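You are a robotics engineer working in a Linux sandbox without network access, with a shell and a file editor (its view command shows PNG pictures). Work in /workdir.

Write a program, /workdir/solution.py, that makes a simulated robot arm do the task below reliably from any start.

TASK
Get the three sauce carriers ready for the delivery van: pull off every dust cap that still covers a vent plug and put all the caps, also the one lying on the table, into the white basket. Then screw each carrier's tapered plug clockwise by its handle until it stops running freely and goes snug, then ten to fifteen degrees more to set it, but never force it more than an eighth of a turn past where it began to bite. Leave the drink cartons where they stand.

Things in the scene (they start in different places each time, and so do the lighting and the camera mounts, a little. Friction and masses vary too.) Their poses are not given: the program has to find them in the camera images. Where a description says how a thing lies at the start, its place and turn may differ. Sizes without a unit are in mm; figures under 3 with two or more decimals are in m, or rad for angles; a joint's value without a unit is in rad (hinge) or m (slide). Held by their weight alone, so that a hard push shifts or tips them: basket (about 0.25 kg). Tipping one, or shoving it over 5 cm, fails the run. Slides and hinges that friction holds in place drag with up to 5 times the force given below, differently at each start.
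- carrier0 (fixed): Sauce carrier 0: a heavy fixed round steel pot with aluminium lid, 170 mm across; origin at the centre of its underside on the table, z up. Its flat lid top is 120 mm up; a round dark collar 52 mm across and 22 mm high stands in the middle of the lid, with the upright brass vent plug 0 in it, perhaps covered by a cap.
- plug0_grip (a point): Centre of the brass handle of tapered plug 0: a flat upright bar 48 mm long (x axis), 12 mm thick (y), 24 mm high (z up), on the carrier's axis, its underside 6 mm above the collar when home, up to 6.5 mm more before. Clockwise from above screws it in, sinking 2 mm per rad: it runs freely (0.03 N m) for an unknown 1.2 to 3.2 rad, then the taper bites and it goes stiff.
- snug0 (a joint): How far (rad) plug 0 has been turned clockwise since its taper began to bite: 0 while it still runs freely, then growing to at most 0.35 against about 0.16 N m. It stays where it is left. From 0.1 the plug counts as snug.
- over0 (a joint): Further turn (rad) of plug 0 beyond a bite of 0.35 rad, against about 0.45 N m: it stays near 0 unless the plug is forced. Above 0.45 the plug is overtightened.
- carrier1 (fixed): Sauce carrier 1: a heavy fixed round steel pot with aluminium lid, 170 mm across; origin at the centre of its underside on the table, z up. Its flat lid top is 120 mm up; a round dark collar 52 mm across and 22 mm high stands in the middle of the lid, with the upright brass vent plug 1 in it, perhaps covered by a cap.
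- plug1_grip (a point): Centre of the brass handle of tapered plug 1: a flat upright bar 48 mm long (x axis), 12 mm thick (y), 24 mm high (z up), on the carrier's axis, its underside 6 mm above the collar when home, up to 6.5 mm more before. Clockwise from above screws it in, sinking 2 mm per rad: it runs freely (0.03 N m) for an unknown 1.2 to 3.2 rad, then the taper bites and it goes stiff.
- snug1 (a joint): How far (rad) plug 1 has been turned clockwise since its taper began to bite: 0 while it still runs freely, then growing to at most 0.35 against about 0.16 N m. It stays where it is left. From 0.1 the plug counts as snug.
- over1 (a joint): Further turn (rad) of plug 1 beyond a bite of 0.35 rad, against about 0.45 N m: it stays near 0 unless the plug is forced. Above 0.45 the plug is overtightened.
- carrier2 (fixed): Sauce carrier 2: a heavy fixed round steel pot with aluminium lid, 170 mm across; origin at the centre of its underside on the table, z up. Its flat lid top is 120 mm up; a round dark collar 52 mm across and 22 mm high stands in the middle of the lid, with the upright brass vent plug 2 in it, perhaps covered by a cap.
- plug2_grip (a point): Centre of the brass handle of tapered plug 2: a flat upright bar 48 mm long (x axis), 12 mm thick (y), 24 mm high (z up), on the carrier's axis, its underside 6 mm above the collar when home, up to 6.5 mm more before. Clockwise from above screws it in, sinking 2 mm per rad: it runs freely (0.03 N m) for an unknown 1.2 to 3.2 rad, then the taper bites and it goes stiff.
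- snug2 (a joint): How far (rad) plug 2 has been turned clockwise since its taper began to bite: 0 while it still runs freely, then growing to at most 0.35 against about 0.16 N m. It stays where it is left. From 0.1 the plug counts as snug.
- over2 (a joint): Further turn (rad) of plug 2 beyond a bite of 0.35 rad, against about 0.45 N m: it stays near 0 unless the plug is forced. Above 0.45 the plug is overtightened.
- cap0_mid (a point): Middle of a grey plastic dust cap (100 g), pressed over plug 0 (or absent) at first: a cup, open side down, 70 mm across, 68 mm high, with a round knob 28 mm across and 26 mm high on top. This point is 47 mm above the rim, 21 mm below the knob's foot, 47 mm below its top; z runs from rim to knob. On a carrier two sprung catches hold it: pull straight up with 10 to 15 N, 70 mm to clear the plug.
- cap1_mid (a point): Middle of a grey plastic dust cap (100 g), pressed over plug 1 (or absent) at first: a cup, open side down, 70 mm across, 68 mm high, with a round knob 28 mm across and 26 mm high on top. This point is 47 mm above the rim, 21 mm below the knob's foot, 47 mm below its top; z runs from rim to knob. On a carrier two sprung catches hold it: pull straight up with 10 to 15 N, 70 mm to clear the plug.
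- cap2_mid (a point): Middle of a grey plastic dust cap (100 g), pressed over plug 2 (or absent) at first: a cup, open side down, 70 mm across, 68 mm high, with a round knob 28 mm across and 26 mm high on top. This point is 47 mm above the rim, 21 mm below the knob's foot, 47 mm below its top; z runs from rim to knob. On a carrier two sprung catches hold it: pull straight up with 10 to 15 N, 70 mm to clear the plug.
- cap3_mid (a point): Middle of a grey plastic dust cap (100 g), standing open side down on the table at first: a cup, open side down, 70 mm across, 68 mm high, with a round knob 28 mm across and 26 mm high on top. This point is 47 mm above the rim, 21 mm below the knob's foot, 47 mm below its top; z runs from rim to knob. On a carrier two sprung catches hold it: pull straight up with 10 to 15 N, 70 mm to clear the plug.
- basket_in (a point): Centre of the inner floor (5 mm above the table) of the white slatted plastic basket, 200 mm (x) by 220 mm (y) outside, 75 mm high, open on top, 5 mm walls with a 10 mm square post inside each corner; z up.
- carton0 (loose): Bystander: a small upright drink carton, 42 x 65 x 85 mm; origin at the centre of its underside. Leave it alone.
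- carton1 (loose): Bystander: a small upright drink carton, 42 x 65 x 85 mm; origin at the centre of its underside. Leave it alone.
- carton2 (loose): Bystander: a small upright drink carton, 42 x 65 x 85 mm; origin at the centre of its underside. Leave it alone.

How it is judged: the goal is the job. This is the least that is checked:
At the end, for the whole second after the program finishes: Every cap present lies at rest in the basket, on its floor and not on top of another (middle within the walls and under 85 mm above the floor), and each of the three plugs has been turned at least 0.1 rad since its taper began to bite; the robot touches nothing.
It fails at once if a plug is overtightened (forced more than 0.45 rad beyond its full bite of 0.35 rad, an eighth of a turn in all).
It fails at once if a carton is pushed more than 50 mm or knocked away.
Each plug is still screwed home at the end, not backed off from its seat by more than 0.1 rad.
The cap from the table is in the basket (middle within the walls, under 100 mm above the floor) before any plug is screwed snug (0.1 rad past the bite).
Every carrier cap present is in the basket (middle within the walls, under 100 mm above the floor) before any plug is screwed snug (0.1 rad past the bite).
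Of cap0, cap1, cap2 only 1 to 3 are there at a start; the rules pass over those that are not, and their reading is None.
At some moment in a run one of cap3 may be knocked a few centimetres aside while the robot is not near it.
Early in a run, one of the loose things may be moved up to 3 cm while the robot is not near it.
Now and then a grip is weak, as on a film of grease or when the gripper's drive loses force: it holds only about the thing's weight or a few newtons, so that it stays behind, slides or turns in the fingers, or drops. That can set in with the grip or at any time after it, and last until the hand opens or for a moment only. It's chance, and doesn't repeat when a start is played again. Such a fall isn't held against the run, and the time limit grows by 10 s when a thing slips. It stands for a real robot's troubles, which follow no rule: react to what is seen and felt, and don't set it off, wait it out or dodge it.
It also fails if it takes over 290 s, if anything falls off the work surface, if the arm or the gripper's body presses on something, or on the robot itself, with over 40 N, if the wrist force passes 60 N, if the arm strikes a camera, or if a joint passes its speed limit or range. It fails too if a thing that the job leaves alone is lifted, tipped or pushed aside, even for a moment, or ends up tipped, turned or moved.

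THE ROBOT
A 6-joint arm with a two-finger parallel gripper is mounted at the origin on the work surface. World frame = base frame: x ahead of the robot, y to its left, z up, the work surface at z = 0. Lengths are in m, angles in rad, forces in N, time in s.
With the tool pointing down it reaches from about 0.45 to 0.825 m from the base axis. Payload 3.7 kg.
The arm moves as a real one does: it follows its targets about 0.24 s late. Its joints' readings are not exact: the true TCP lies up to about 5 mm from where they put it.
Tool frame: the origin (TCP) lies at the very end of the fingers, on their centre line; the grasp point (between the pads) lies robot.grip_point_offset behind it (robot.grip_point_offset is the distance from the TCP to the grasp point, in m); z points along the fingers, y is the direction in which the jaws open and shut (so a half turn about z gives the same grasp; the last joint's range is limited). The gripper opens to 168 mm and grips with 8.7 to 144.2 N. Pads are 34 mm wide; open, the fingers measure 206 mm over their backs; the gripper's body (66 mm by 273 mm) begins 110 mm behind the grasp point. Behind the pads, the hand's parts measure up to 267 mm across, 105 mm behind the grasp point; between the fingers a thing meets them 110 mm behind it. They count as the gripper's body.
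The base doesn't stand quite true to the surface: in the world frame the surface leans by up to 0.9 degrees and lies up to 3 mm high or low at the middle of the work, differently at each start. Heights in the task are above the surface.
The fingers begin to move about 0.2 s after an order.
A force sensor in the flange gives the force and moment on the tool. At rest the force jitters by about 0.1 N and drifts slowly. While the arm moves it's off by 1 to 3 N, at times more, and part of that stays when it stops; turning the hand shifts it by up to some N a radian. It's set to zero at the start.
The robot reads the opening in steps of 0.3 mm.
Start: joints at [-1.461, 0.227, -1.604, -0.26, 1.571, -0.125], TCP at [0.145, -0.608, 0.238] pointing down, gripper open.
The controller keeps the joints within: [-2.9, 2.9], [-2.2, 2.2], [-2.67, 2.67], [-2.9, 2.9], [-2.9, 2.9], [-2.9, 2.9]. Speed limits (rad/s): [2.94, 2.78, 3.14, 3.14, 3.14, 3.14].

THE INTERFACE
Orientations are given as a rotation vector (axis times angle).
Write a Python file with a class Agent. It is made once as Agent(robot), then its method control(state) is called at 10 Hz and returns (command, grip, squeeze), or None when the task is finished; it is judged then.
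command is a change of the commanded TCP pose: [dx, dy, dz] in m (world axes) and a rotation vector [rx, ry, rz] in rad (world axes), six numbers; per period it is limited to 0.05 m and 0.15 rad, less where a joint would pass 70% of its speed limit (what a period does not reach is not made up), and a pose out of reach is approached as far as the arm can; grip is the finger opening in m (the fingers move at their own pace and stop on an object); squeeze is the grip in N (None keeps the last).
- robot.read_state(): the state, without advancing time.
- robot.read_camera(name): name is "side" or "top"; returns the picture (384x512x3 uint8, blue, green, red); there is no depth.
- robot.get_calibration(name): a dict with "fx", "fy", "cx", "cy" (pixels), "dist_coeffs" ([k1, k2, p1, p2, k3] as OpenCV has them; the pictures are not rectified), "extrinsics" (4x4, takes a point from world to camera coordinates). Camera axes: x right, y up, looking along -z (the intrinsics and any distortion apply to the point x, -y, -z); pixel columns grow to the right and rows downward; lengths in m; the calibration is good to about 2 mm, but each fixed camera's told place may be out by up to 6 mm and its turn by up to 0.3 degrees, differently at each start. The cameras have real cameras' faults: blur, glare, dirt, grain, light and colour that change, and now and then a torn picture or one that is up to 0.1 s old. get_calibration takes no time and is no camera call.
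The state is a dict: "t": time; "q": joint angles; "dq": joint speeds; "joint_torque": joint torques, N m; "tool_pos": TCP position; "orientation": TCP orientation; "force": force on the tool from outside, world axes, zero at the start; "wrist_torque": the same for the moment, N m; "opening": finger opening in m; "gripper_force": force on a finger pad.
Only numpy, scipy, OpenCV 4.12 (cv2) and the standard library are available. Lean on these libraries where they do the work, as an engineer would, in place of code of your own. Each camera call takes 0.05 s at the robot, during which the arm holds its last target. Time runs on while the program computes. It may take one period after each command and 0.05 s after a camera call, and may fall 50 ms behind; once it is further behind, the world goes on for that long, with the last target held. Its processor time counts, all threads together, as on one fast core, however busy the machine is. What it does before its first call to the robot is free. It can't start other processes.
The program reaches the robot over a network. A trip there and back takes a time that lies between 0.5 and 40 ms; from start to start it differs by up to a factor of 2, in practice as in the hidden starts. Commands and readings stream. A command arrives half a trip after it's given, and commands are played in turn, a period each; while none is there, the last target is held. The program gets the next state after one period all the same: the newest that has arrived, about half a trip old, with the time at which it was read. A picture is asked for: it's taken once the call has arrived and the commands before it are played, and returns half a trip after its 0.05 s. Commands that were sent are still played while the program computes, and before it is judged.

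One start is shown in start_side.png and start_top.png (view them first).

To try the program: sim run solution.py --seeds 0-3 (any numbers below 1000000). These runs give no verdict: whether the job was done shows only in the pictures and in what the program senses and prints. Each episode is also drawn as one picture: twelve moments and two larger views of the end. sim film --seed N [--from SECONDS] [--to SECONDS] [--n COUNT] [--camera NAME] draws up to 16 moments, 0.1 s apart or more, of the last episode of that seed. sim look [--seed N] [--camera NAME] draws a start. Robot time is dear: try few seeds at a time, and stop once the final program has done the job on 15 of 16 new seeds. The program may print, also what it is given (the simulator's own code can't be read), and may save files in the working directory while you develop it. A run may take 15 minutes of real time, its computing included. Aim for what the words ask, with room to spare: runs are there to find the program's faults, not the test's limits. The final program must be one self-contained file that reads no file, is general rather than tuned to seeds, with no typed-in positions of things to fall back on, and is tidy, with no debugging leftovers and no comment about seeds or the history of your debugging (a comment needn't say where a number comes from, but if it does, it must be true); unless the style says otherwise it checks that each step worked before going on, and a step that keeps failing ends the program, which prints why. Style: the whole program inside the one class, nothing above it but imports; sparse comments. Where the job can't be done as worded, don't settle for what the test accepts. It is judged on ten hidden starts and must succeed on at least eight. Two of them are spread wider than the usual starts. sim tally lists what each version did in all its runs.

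View /workdir/start_side.png

View /workdir/start_top.png

```bash
cd /workdir; ls -la; sim --help; sim run --help; sim look --help; sim film --help; nproc; python3 -c "import cv2,scipy,numpy;print(cv2.__version__,scipy.__version__,numpy.__version__)"
```

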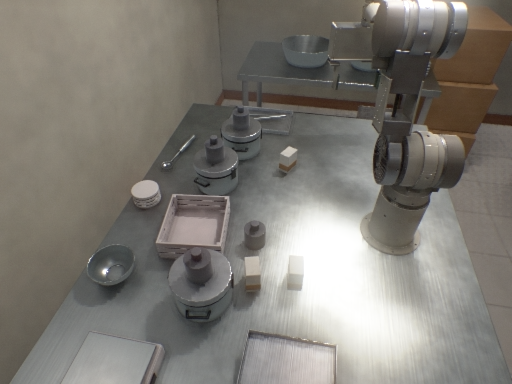

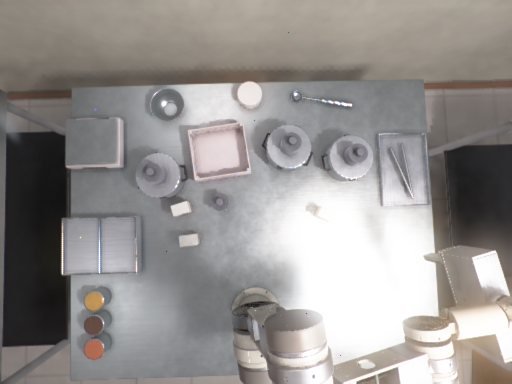

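```text
total 428
drwxr-xr-x  3 agent agent   4096 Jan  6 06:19 .
drwxr-xr-x 23 root  root    4096 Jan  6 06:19 ..
drwxr-xr-x  2 agent agent   4096 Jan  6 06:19 pics
-rw-r--r--  1 agent agent 235878 Jan  1  1970 start_side.png
-rw-r--r--  1 agent agent 185827 Jan  1  1970 start_top.png
usage: sim [-h] {run,look,film,tally} ...

positional arguments:
  {run,look,film,tally}

options:
  -h, --help            show this help message and exit
usage: sim run [-h] [--seeds SEEDS] [--film] program

positional arguments:
  program

options:
  -h, --help     show this help message and exit
  --seeds SEEDS
  --film
usage: sim look [-h] [--seed SEED] [--camera CAMERA]

options:
  -h, --help       show this help message and exit
  --seed SEED
  --camera CAMERA
usage: sim film [-h] [--seed SEED] [--from START] [--to STOP] [--n N]
                [--camera CAMERA]

options:
  -h, --help       show this help message and exit
  --seed SEED
  --from START
  --to STOP
  --n N
  --camera CAMERA
4
4.12.0 1.16.1 2.3.5
```

```bash
cd /workdir; for s in 1 2 3; do sim look --seed $s; done; ls pics; sim tally; python3 -c "import matplotlib; print(matplotlib.__version__)"
```

```text
picture: /workdir/pics/look_1.png
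picture: /workdir/pics/look_2.png
picture: /workdir/pics/look_3.png
look_1.png
look_2.png
look_3.png
no runs yet
Traceback (most recent call last):
  File "<string>", line 1, in <module>
    import matplotlib; print(matplotlib.__version__)
    ^^^^^^^^^^^^^^^^^
ModuleNotFoundError: No module named 'matplotlib'
```

View /workdir/pics/look_1.png

View /workdir/pics/look_2.png

View /workdir/pics/look_3.png

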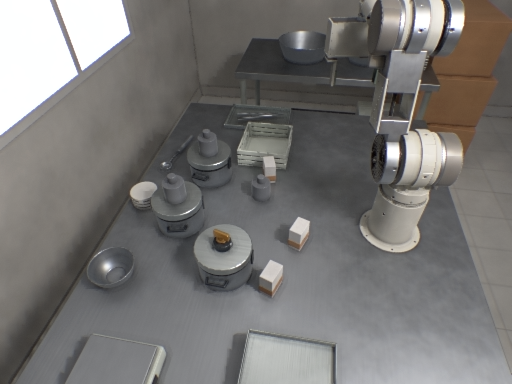

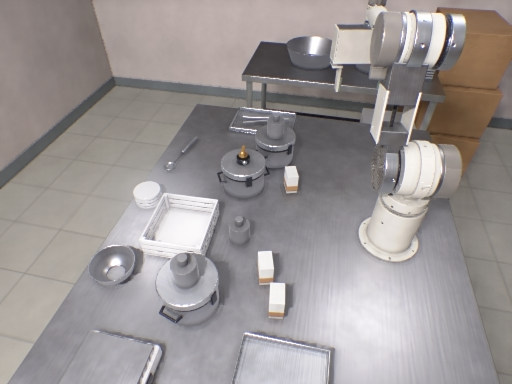

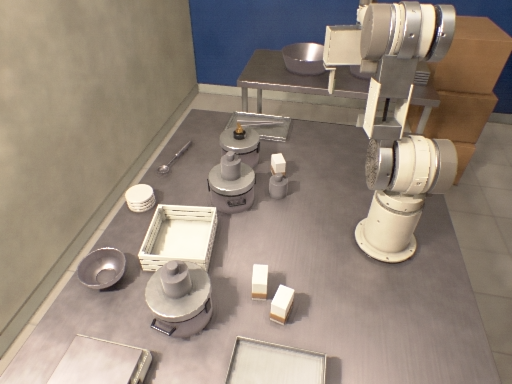

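```bash
cd /workdir; mkdir -p data; cat > cap.py <<'E'
import numpy as np, pickle, time, os
class Agent:
    def __init__(s, robot):
        s.r=robot
    def control(s, st):
        r=s.r
        d={'cal':{c:r.get_calibration(c) for c in('side','top')},'st':st,'im':{'side':[],'top':[]}}
        for i in range(5):
            for c in('side','top'): d['im'][c].append(r.read_camera(c))
        name='data/c_%d.pkl'%(time.time()*1000)
        pickle.dump(d,open(name,'wb'))
        print(name, r.grip_point_offset, [a for a in dir(r) if a[0]!='_'])
        print(d['cal'],st)
        return None
E
time sim run cap.py --seeds 0-1; ls data pics
```

```text
seed 0: ran (2.2 s)
  peaks (forces smoothed over 0.04 s; joint_speed as a share of its limit): {'wrist_N': 0.03, 'joint_speed': 0.0}
  printed:
    data/c_1799216452297.pkl 0.0115 ['IKError', 'get_calibration', 'grip_point_offset', 'read_camera', 'read_state']
    {'side': {'fx': 347.024, 'fy': 346.624, 'cx': 255.06, 'cy': 190.60399999999998, 'dist_coeffs': array([-0.05472,  0.0615 ,  0.0004 ,  0.00075, -0.02051]), 'extrinsics': array([[-0.97823413, -0.2070308 ,  0.0140087 ,  0.44967933],
           [ 0.15138009, -0.66584705,  0.73056949, -0.15914825],
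           [-0.14192273,  0.71678864,  0.68269464, -1.15661162],
           [ 0.        ,  0.        ,  0.        ,  1.        ]])}, 'top': {'fx': 310.856, 'fy': 310.81600000000003, 'cx': 251.748, 'cy': 195.22, 'dist_coeffs': array([-0.04981,  0.05189, -0.00034,  0.00079, -0.01515]), 'extrinsics': array([[-7.35507309e-03, -9.99953901e-01, -6.17248709e-03,
            -7.50185755e-04],
           [ 9.97541631e-01, -7.76722985e-03,  6.96445657e-02,
            -4.68948685e-01],
           [-6.96892982e-02, -5.64507196e-03,  9.97552773e-01,
            -1.22992447e+00],
           [ 0.00000000e+00,  0.00000000e+00,  0.00000000e+00,
             1.00000000e+00]])}} {'t': 0.0, 'q': array([-1.46110242,  0.226621  , -1.60494975, -0.25952721,  1.5708013 ,
           -0.12511023]), 'dq': array([ 0.00050057, -0.0004312 , -0.00069555, -0.00030559, -0.00068849,
           -0.00011633]), 'joint_torque': array([-1.05587498e-01, -4.95602315e+01,  3.36354100e+01, -8.78994476e+00,
           -1.19652815e-02,  4.60534598e-03]), 'tool_pos': array([ 0.14537117, -0.60741228,  0.23796268]), 'orientation': array([-2.46565218e+00,  1.94539379e+00,  1.36863380e-03]), 'force': array([0., 0., 0.]), 'wrist_torque': array([-3.20908995e-05, -4.51529208e-04,  2.73134714e-04]), 'gripper_force': 0.0, 'opening': 0.168112}
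seed 1: ran (2.12 s)
  peaks (forces smoothed over 0.04 s; joint_speed as a share of its limit): {'wrist_N': 0.03, 'joint_speed': 0.0}
  printed:
    data/c_1799216447626.pkl 0.0115 ['IKError', 'get_calibration', 'grip_point_offset', 'read_camera', 'read_state']
    {'side': {'fx': 347.024, 'fy': 346.624, 'cx': 255.06, 'cy': 190.60399999999998, 'dist_coeffs': array([-0.05472,  0.0615 ,  0.0004 ,  0.00075, -0.02051]), 'extrinsics': array([[-0.98465576, -0.17447857, -0.00320442,  0.45489152],
           [ 0.11685078, -0.6728539 ,  0.73048855, -0.13341254],
           [-0.1296107 ,  0.71890532,  0.68291742, -1.18114106],
           [ 0.        ,  0.        ,  0.        ,  1.        ]])}, 'top': {'fx': 310.856, 'fy': 310.81600000000003, 'cx': 251.748, 'cy': 195.22, 'dist_coeffs': array([-0.04981,  0.05189, -0.00034,  0.00079, -0.01515]), 'extrinsics': array([[-2.01630375e-02, -9.99795961e-01, -1.22002656e-03,
             2.00276457e-02],
           [ 9.97520103e-01, -2.01994125e-02,  6.74212712e-02,
            -4.65197613e-01],
           [-6.74321584e-02,  1.42416601e-04,  9.97723851e-01,
            -1.25038828e+00],
           [ 0.00000000e+00,  0.00000000e+00,  0.00000000e+00,
             1.00000000e+00]])}} {'t': 0.0, 'q': array([-1.4611065 ,  0.22723411, -1.60495591, -0.2595377 ,  1.57079661,
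           -0.12509741]), 'dq': array([-3.39004236e-05,  1.33786546e-04, -3.34686560e-04,  5.84637385e-05,
            9.64761816e-04,  7.13659120e-04]), 'joint_torque': array([ 5.77703521e-01, -4.48179289e+01,  3.35573707e+01, -8.75880330e+00,
            4.59988759e-02,  1.09265362e-02]), 'tool_pos': array([ 0.14536251, -0.6073701 ,  0.23758182]), 'orientation': array([-2.46529751e+00,  1.94514773e+00,  2.04436849e-03]), 'force': array([0., 0., 0.]), 'wrist_torque': array([0.00523348, 0.00348879, 0.00197203]), 'gripper_force': 0.0, 'opening': 0.168112}
2 run
data:
c_1799216447626.pkl
c_1799216452297.pkl

pics:
look_1.png
look_2.png
look_3.png

real	0m15.283s
user	0m0.056s
sys	0m0.070s
```

```bash
cd /workdir; rm data/*; sed -i 's/print(name, .*/print(name)/; /print(d\[/d' cap.py
cat > ren.py <<'E'
import sys,re,os
seed=None
for l in sys.stdin:
    m=re.match(r'seed (\d+)',l)
    if m: seed=m.group(1)
    m=re.search(r'data/(\w)_\d+\.pkl',l)
    if m and os.path.exists(m.group(0)): os.rename(m.group(0),'data/%s%s.pkl'%(m.group(1),seed))
    print(l,end='')
E
time sim run cap.py --seeds 0-23 | python3 ren.py | grep -c seed; ls data
cat > sheet.py <<'E'
import pickle,cv2,numpy as np
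for k in range(2):
  for c in('top','side'):
    t=[]
    for s in range(12*k,12*k+12):
        d=pickle.load(open('data/c%d.pkl'%s,'rb'))
        im=np.median(d['im'][c],0).astype(np.uint8)
        im=im[60:290,70:440] if c=='top' else im[90:360,90:380]
        im=cv2.resize(im,None,fx=1.6,fy=1.6,interpolation=cv2.INTER_CUBIC)
        cv2.putText(im,str(s),(5,20),0,.7,(0,0,255),2);t.append(im)
    n=3 if c=='top' else 4
    cv2.imwrite('pics/sheet_%s%d.png'%(c,k),np.vstack([np.hstack(t[i:i+n]) for i in range(0,12,n)]))
E
python3 sheet.py
```

View /workdir/pics/sheet_top0.png

View /workdir/pics/sheet_side0.png

View /workdir/pics/sheet_top1.png

View /workdir/pics/sheet_side1.png

```text
24
c0.pkl
c1.pkl
c10.pkl
c11.pkl
c12.pkl
c13.pkl
c14.pkl
c15.pkl
c16.pkl
c17.pkl
c18.pkl
c19.pkl
c2.pkl
c20.pkl
c21.pkl
c22.pkl
c23.pkl
c3.pkl
c4.pkl
c5.pkl
c6.pkl
c7.pkl
c8.pkl
c9.pkl

real	1m17.558s
user	0m0.096s
sys	0m0.061s
```

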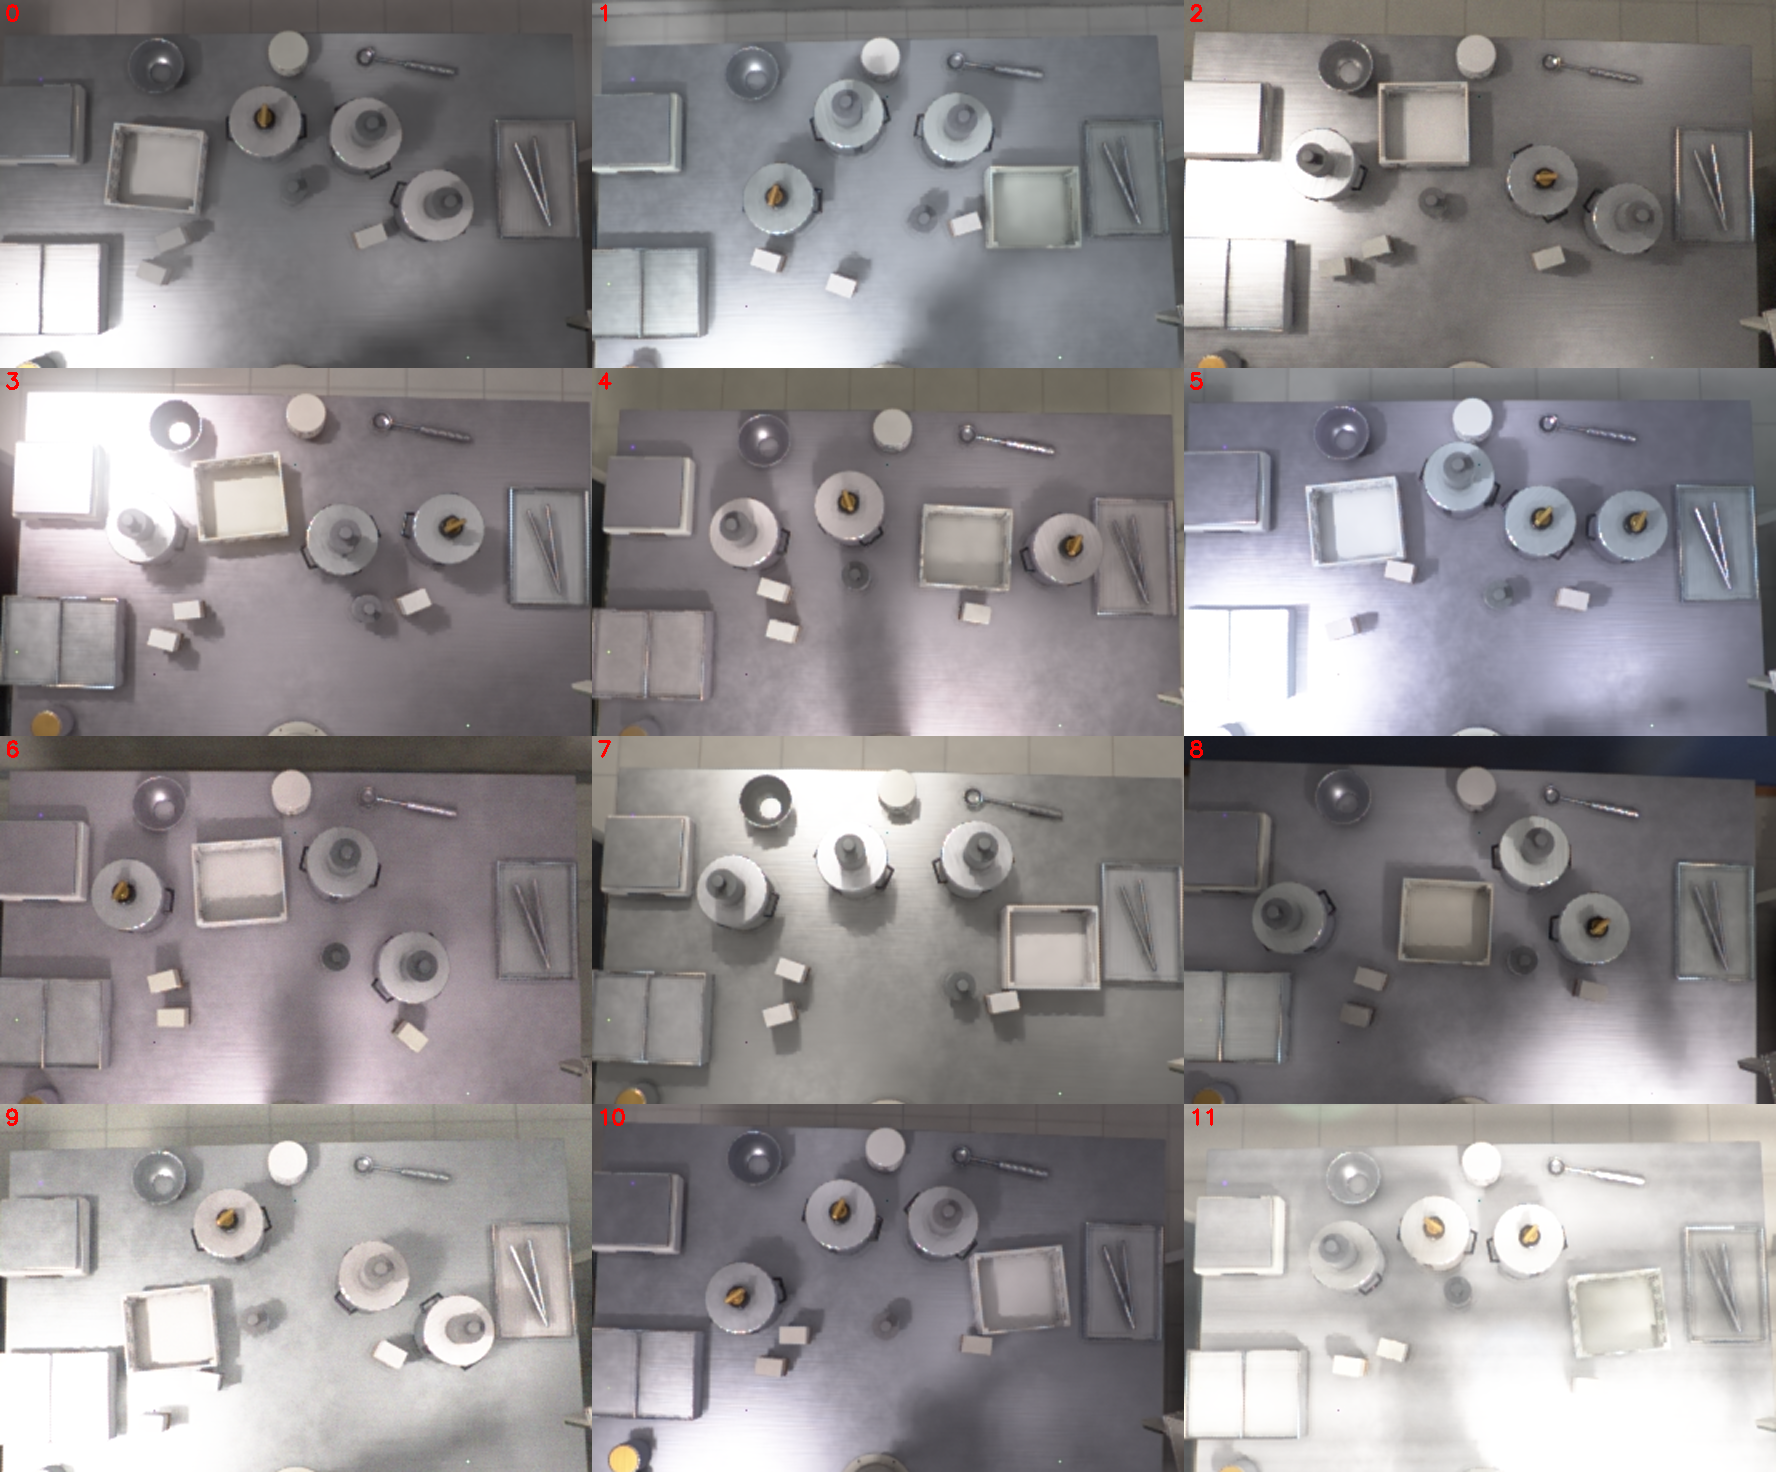

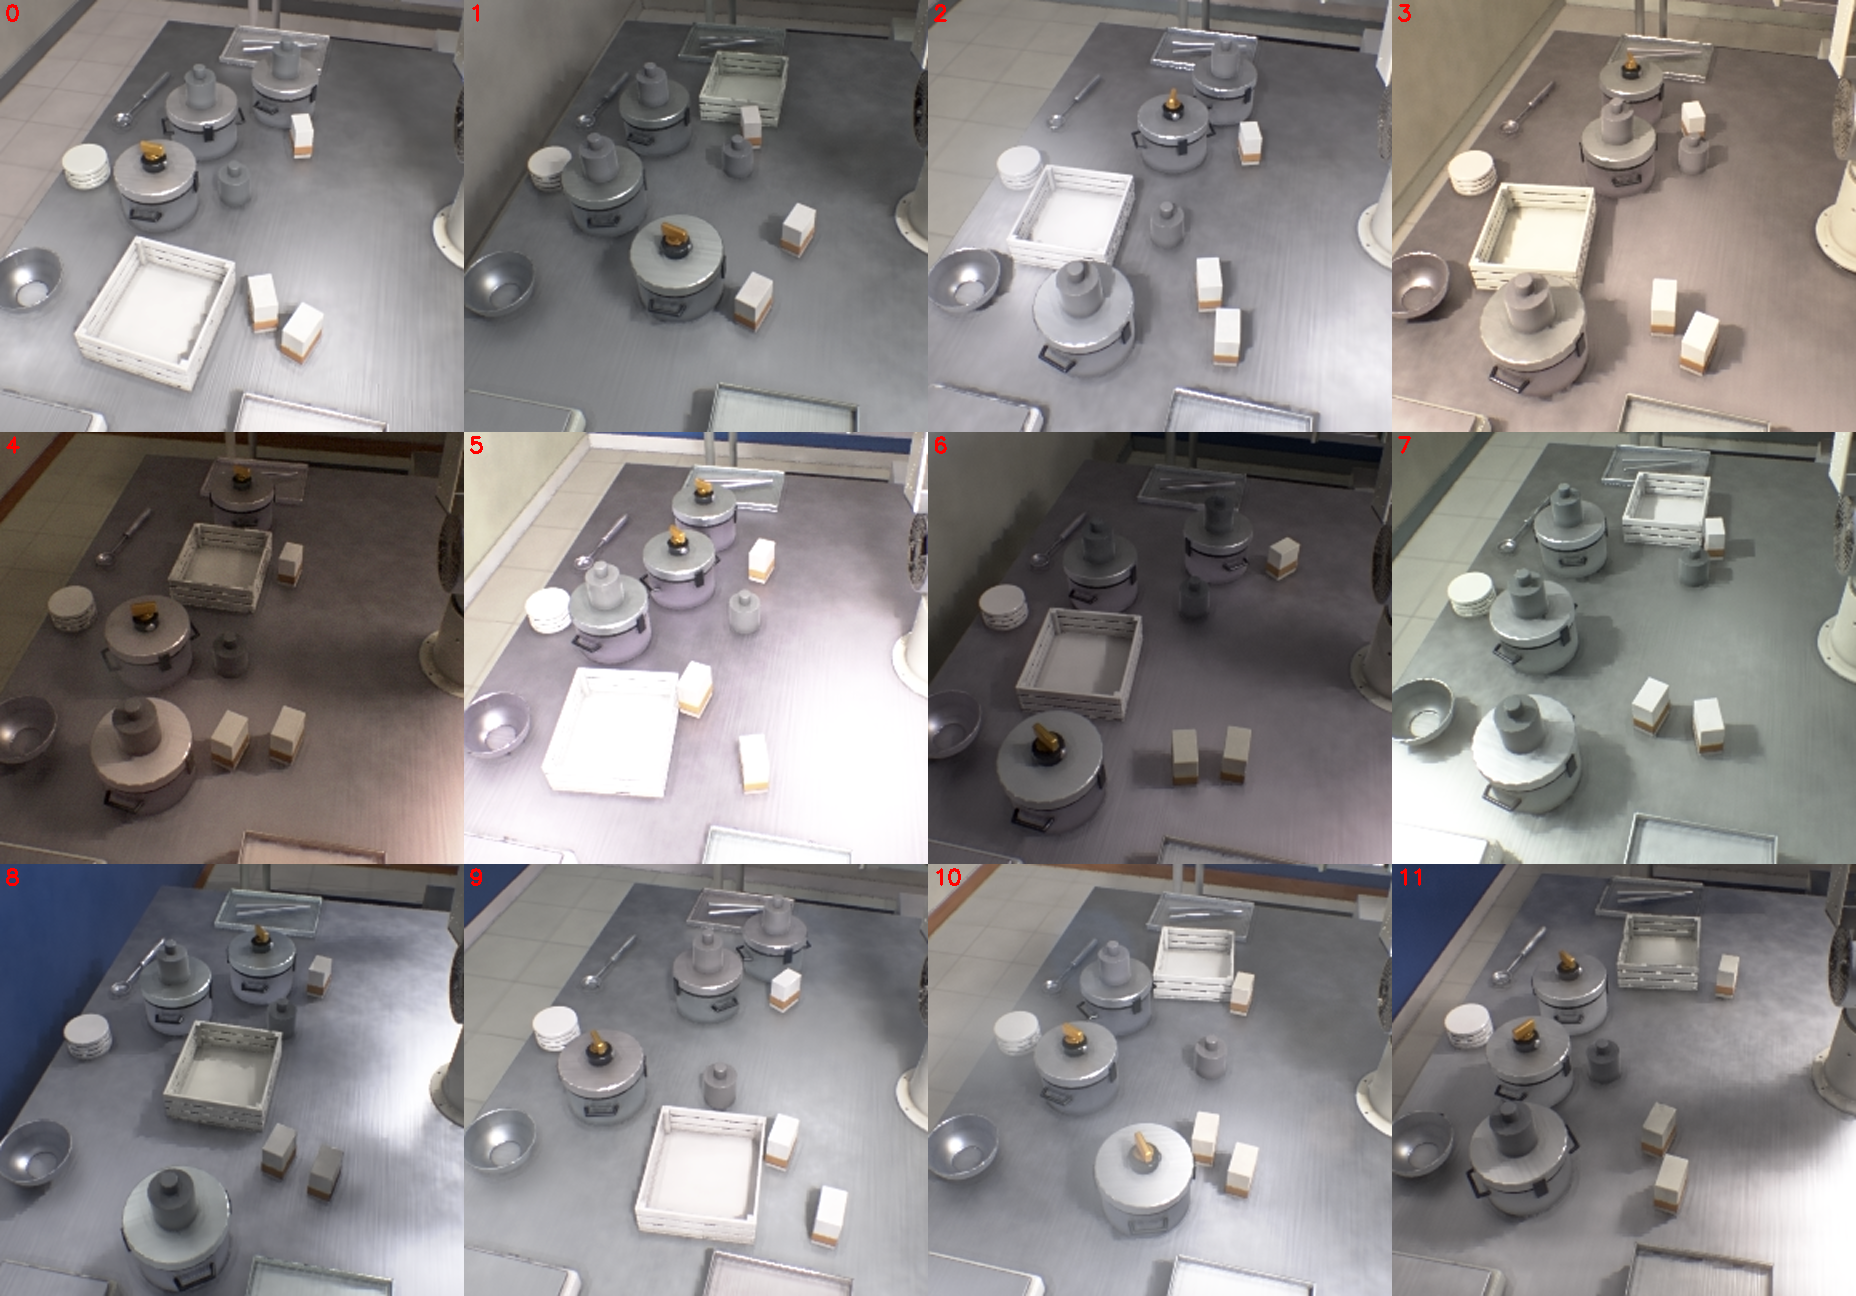

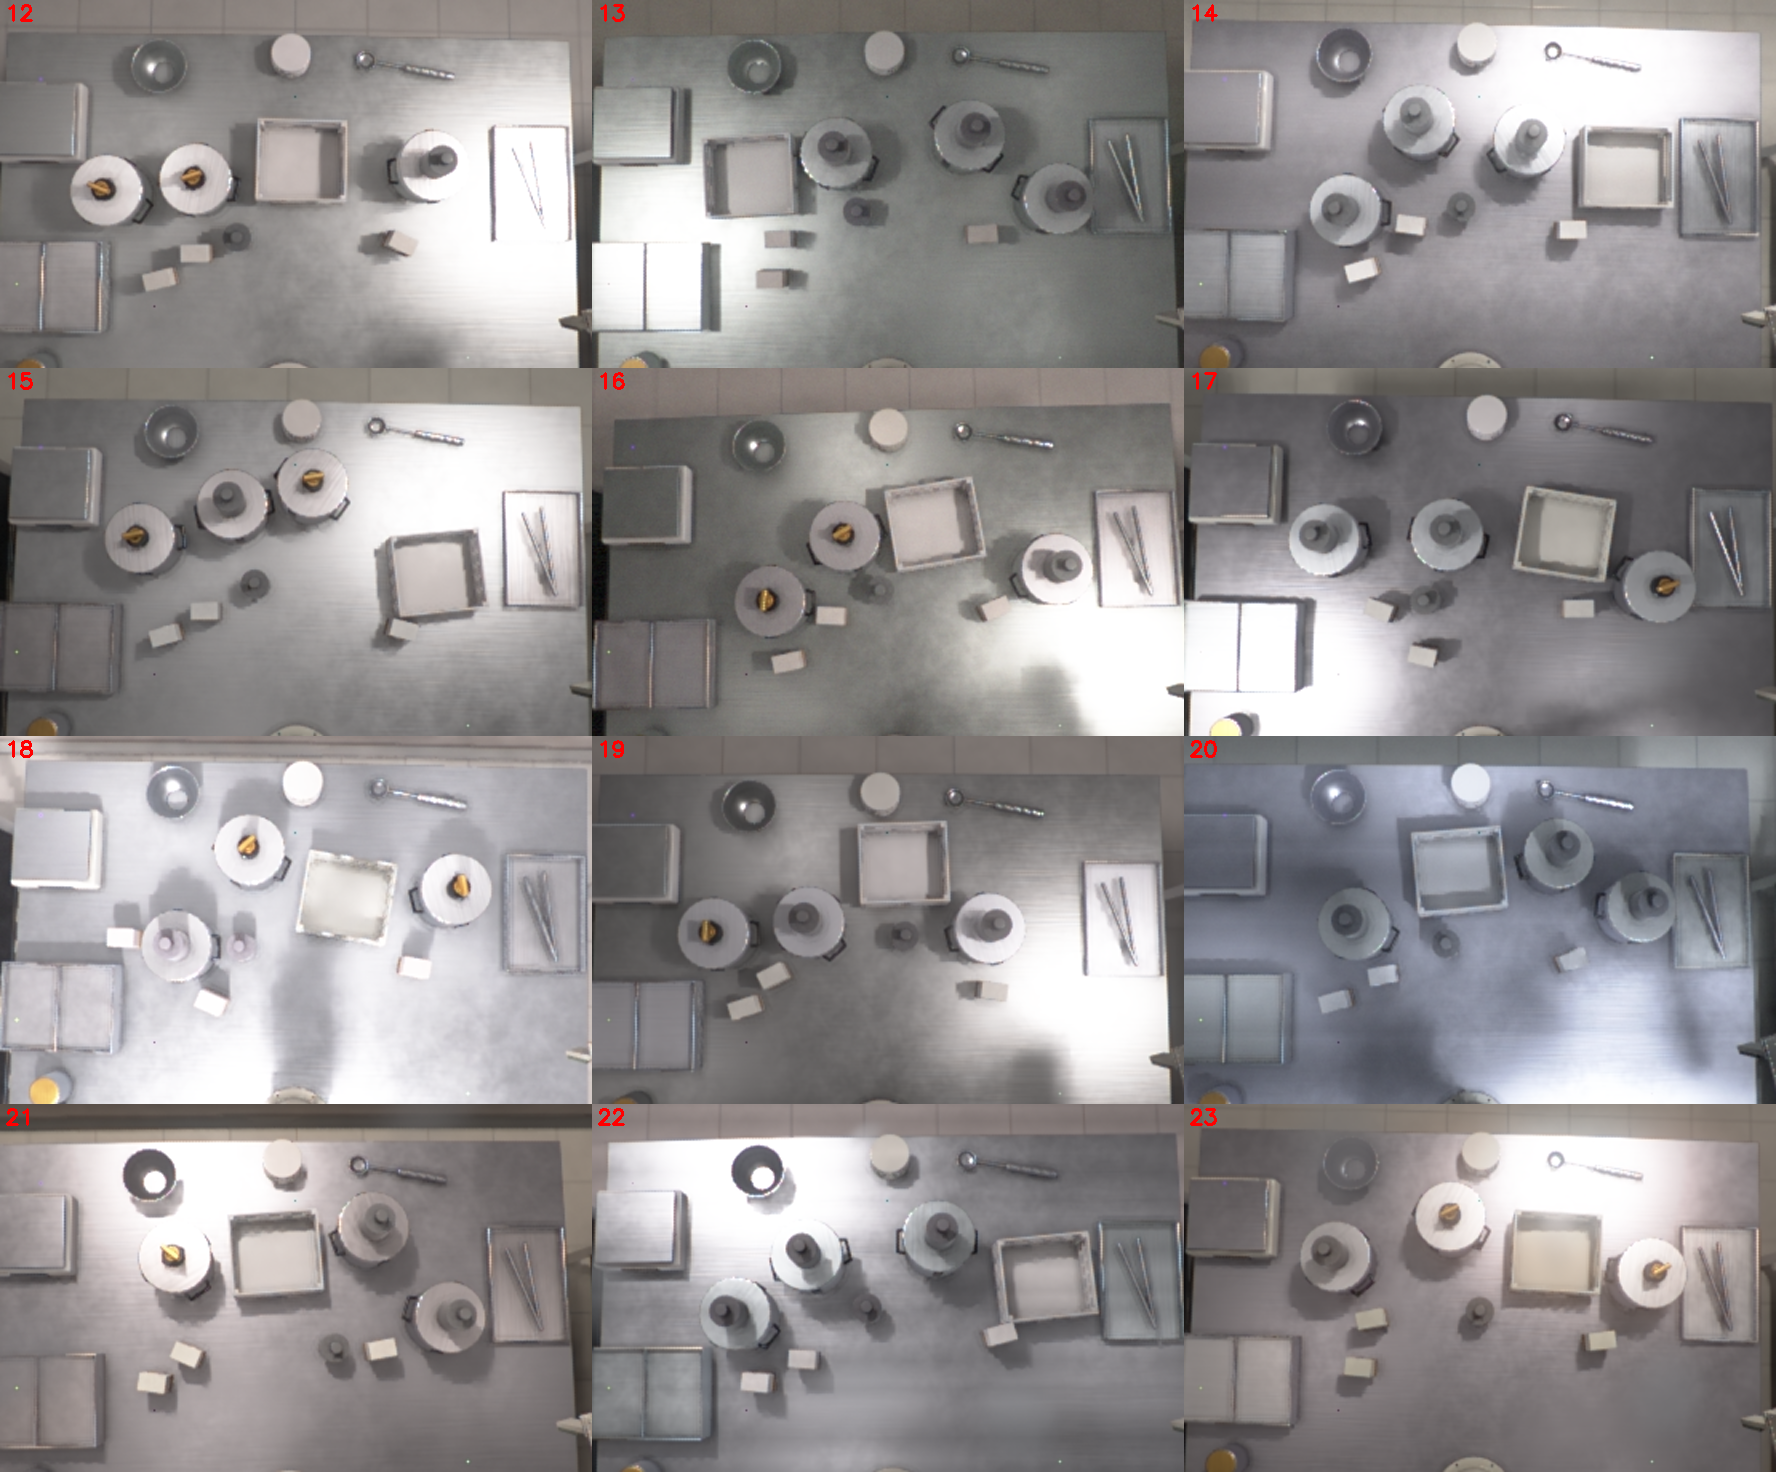

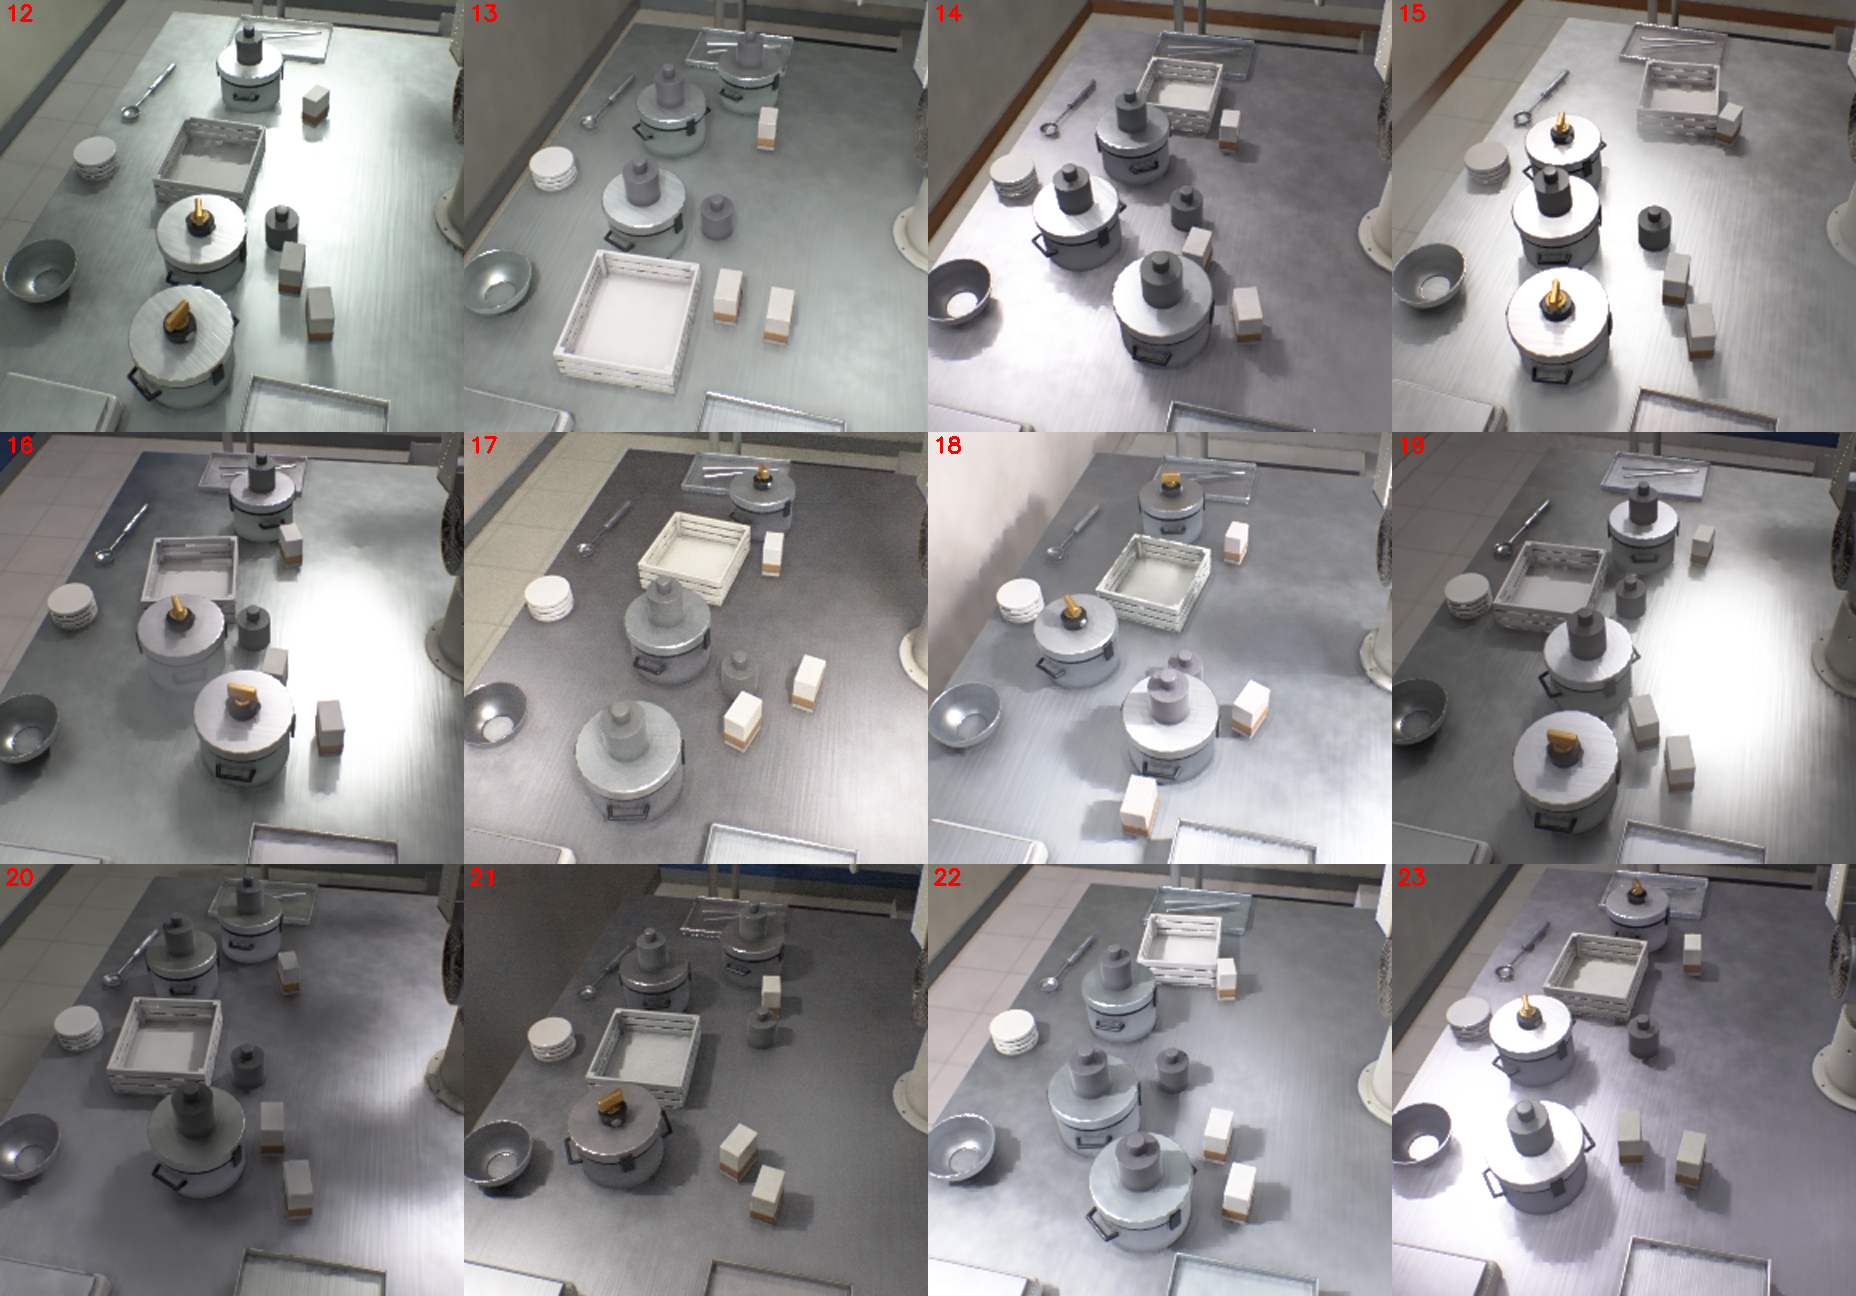

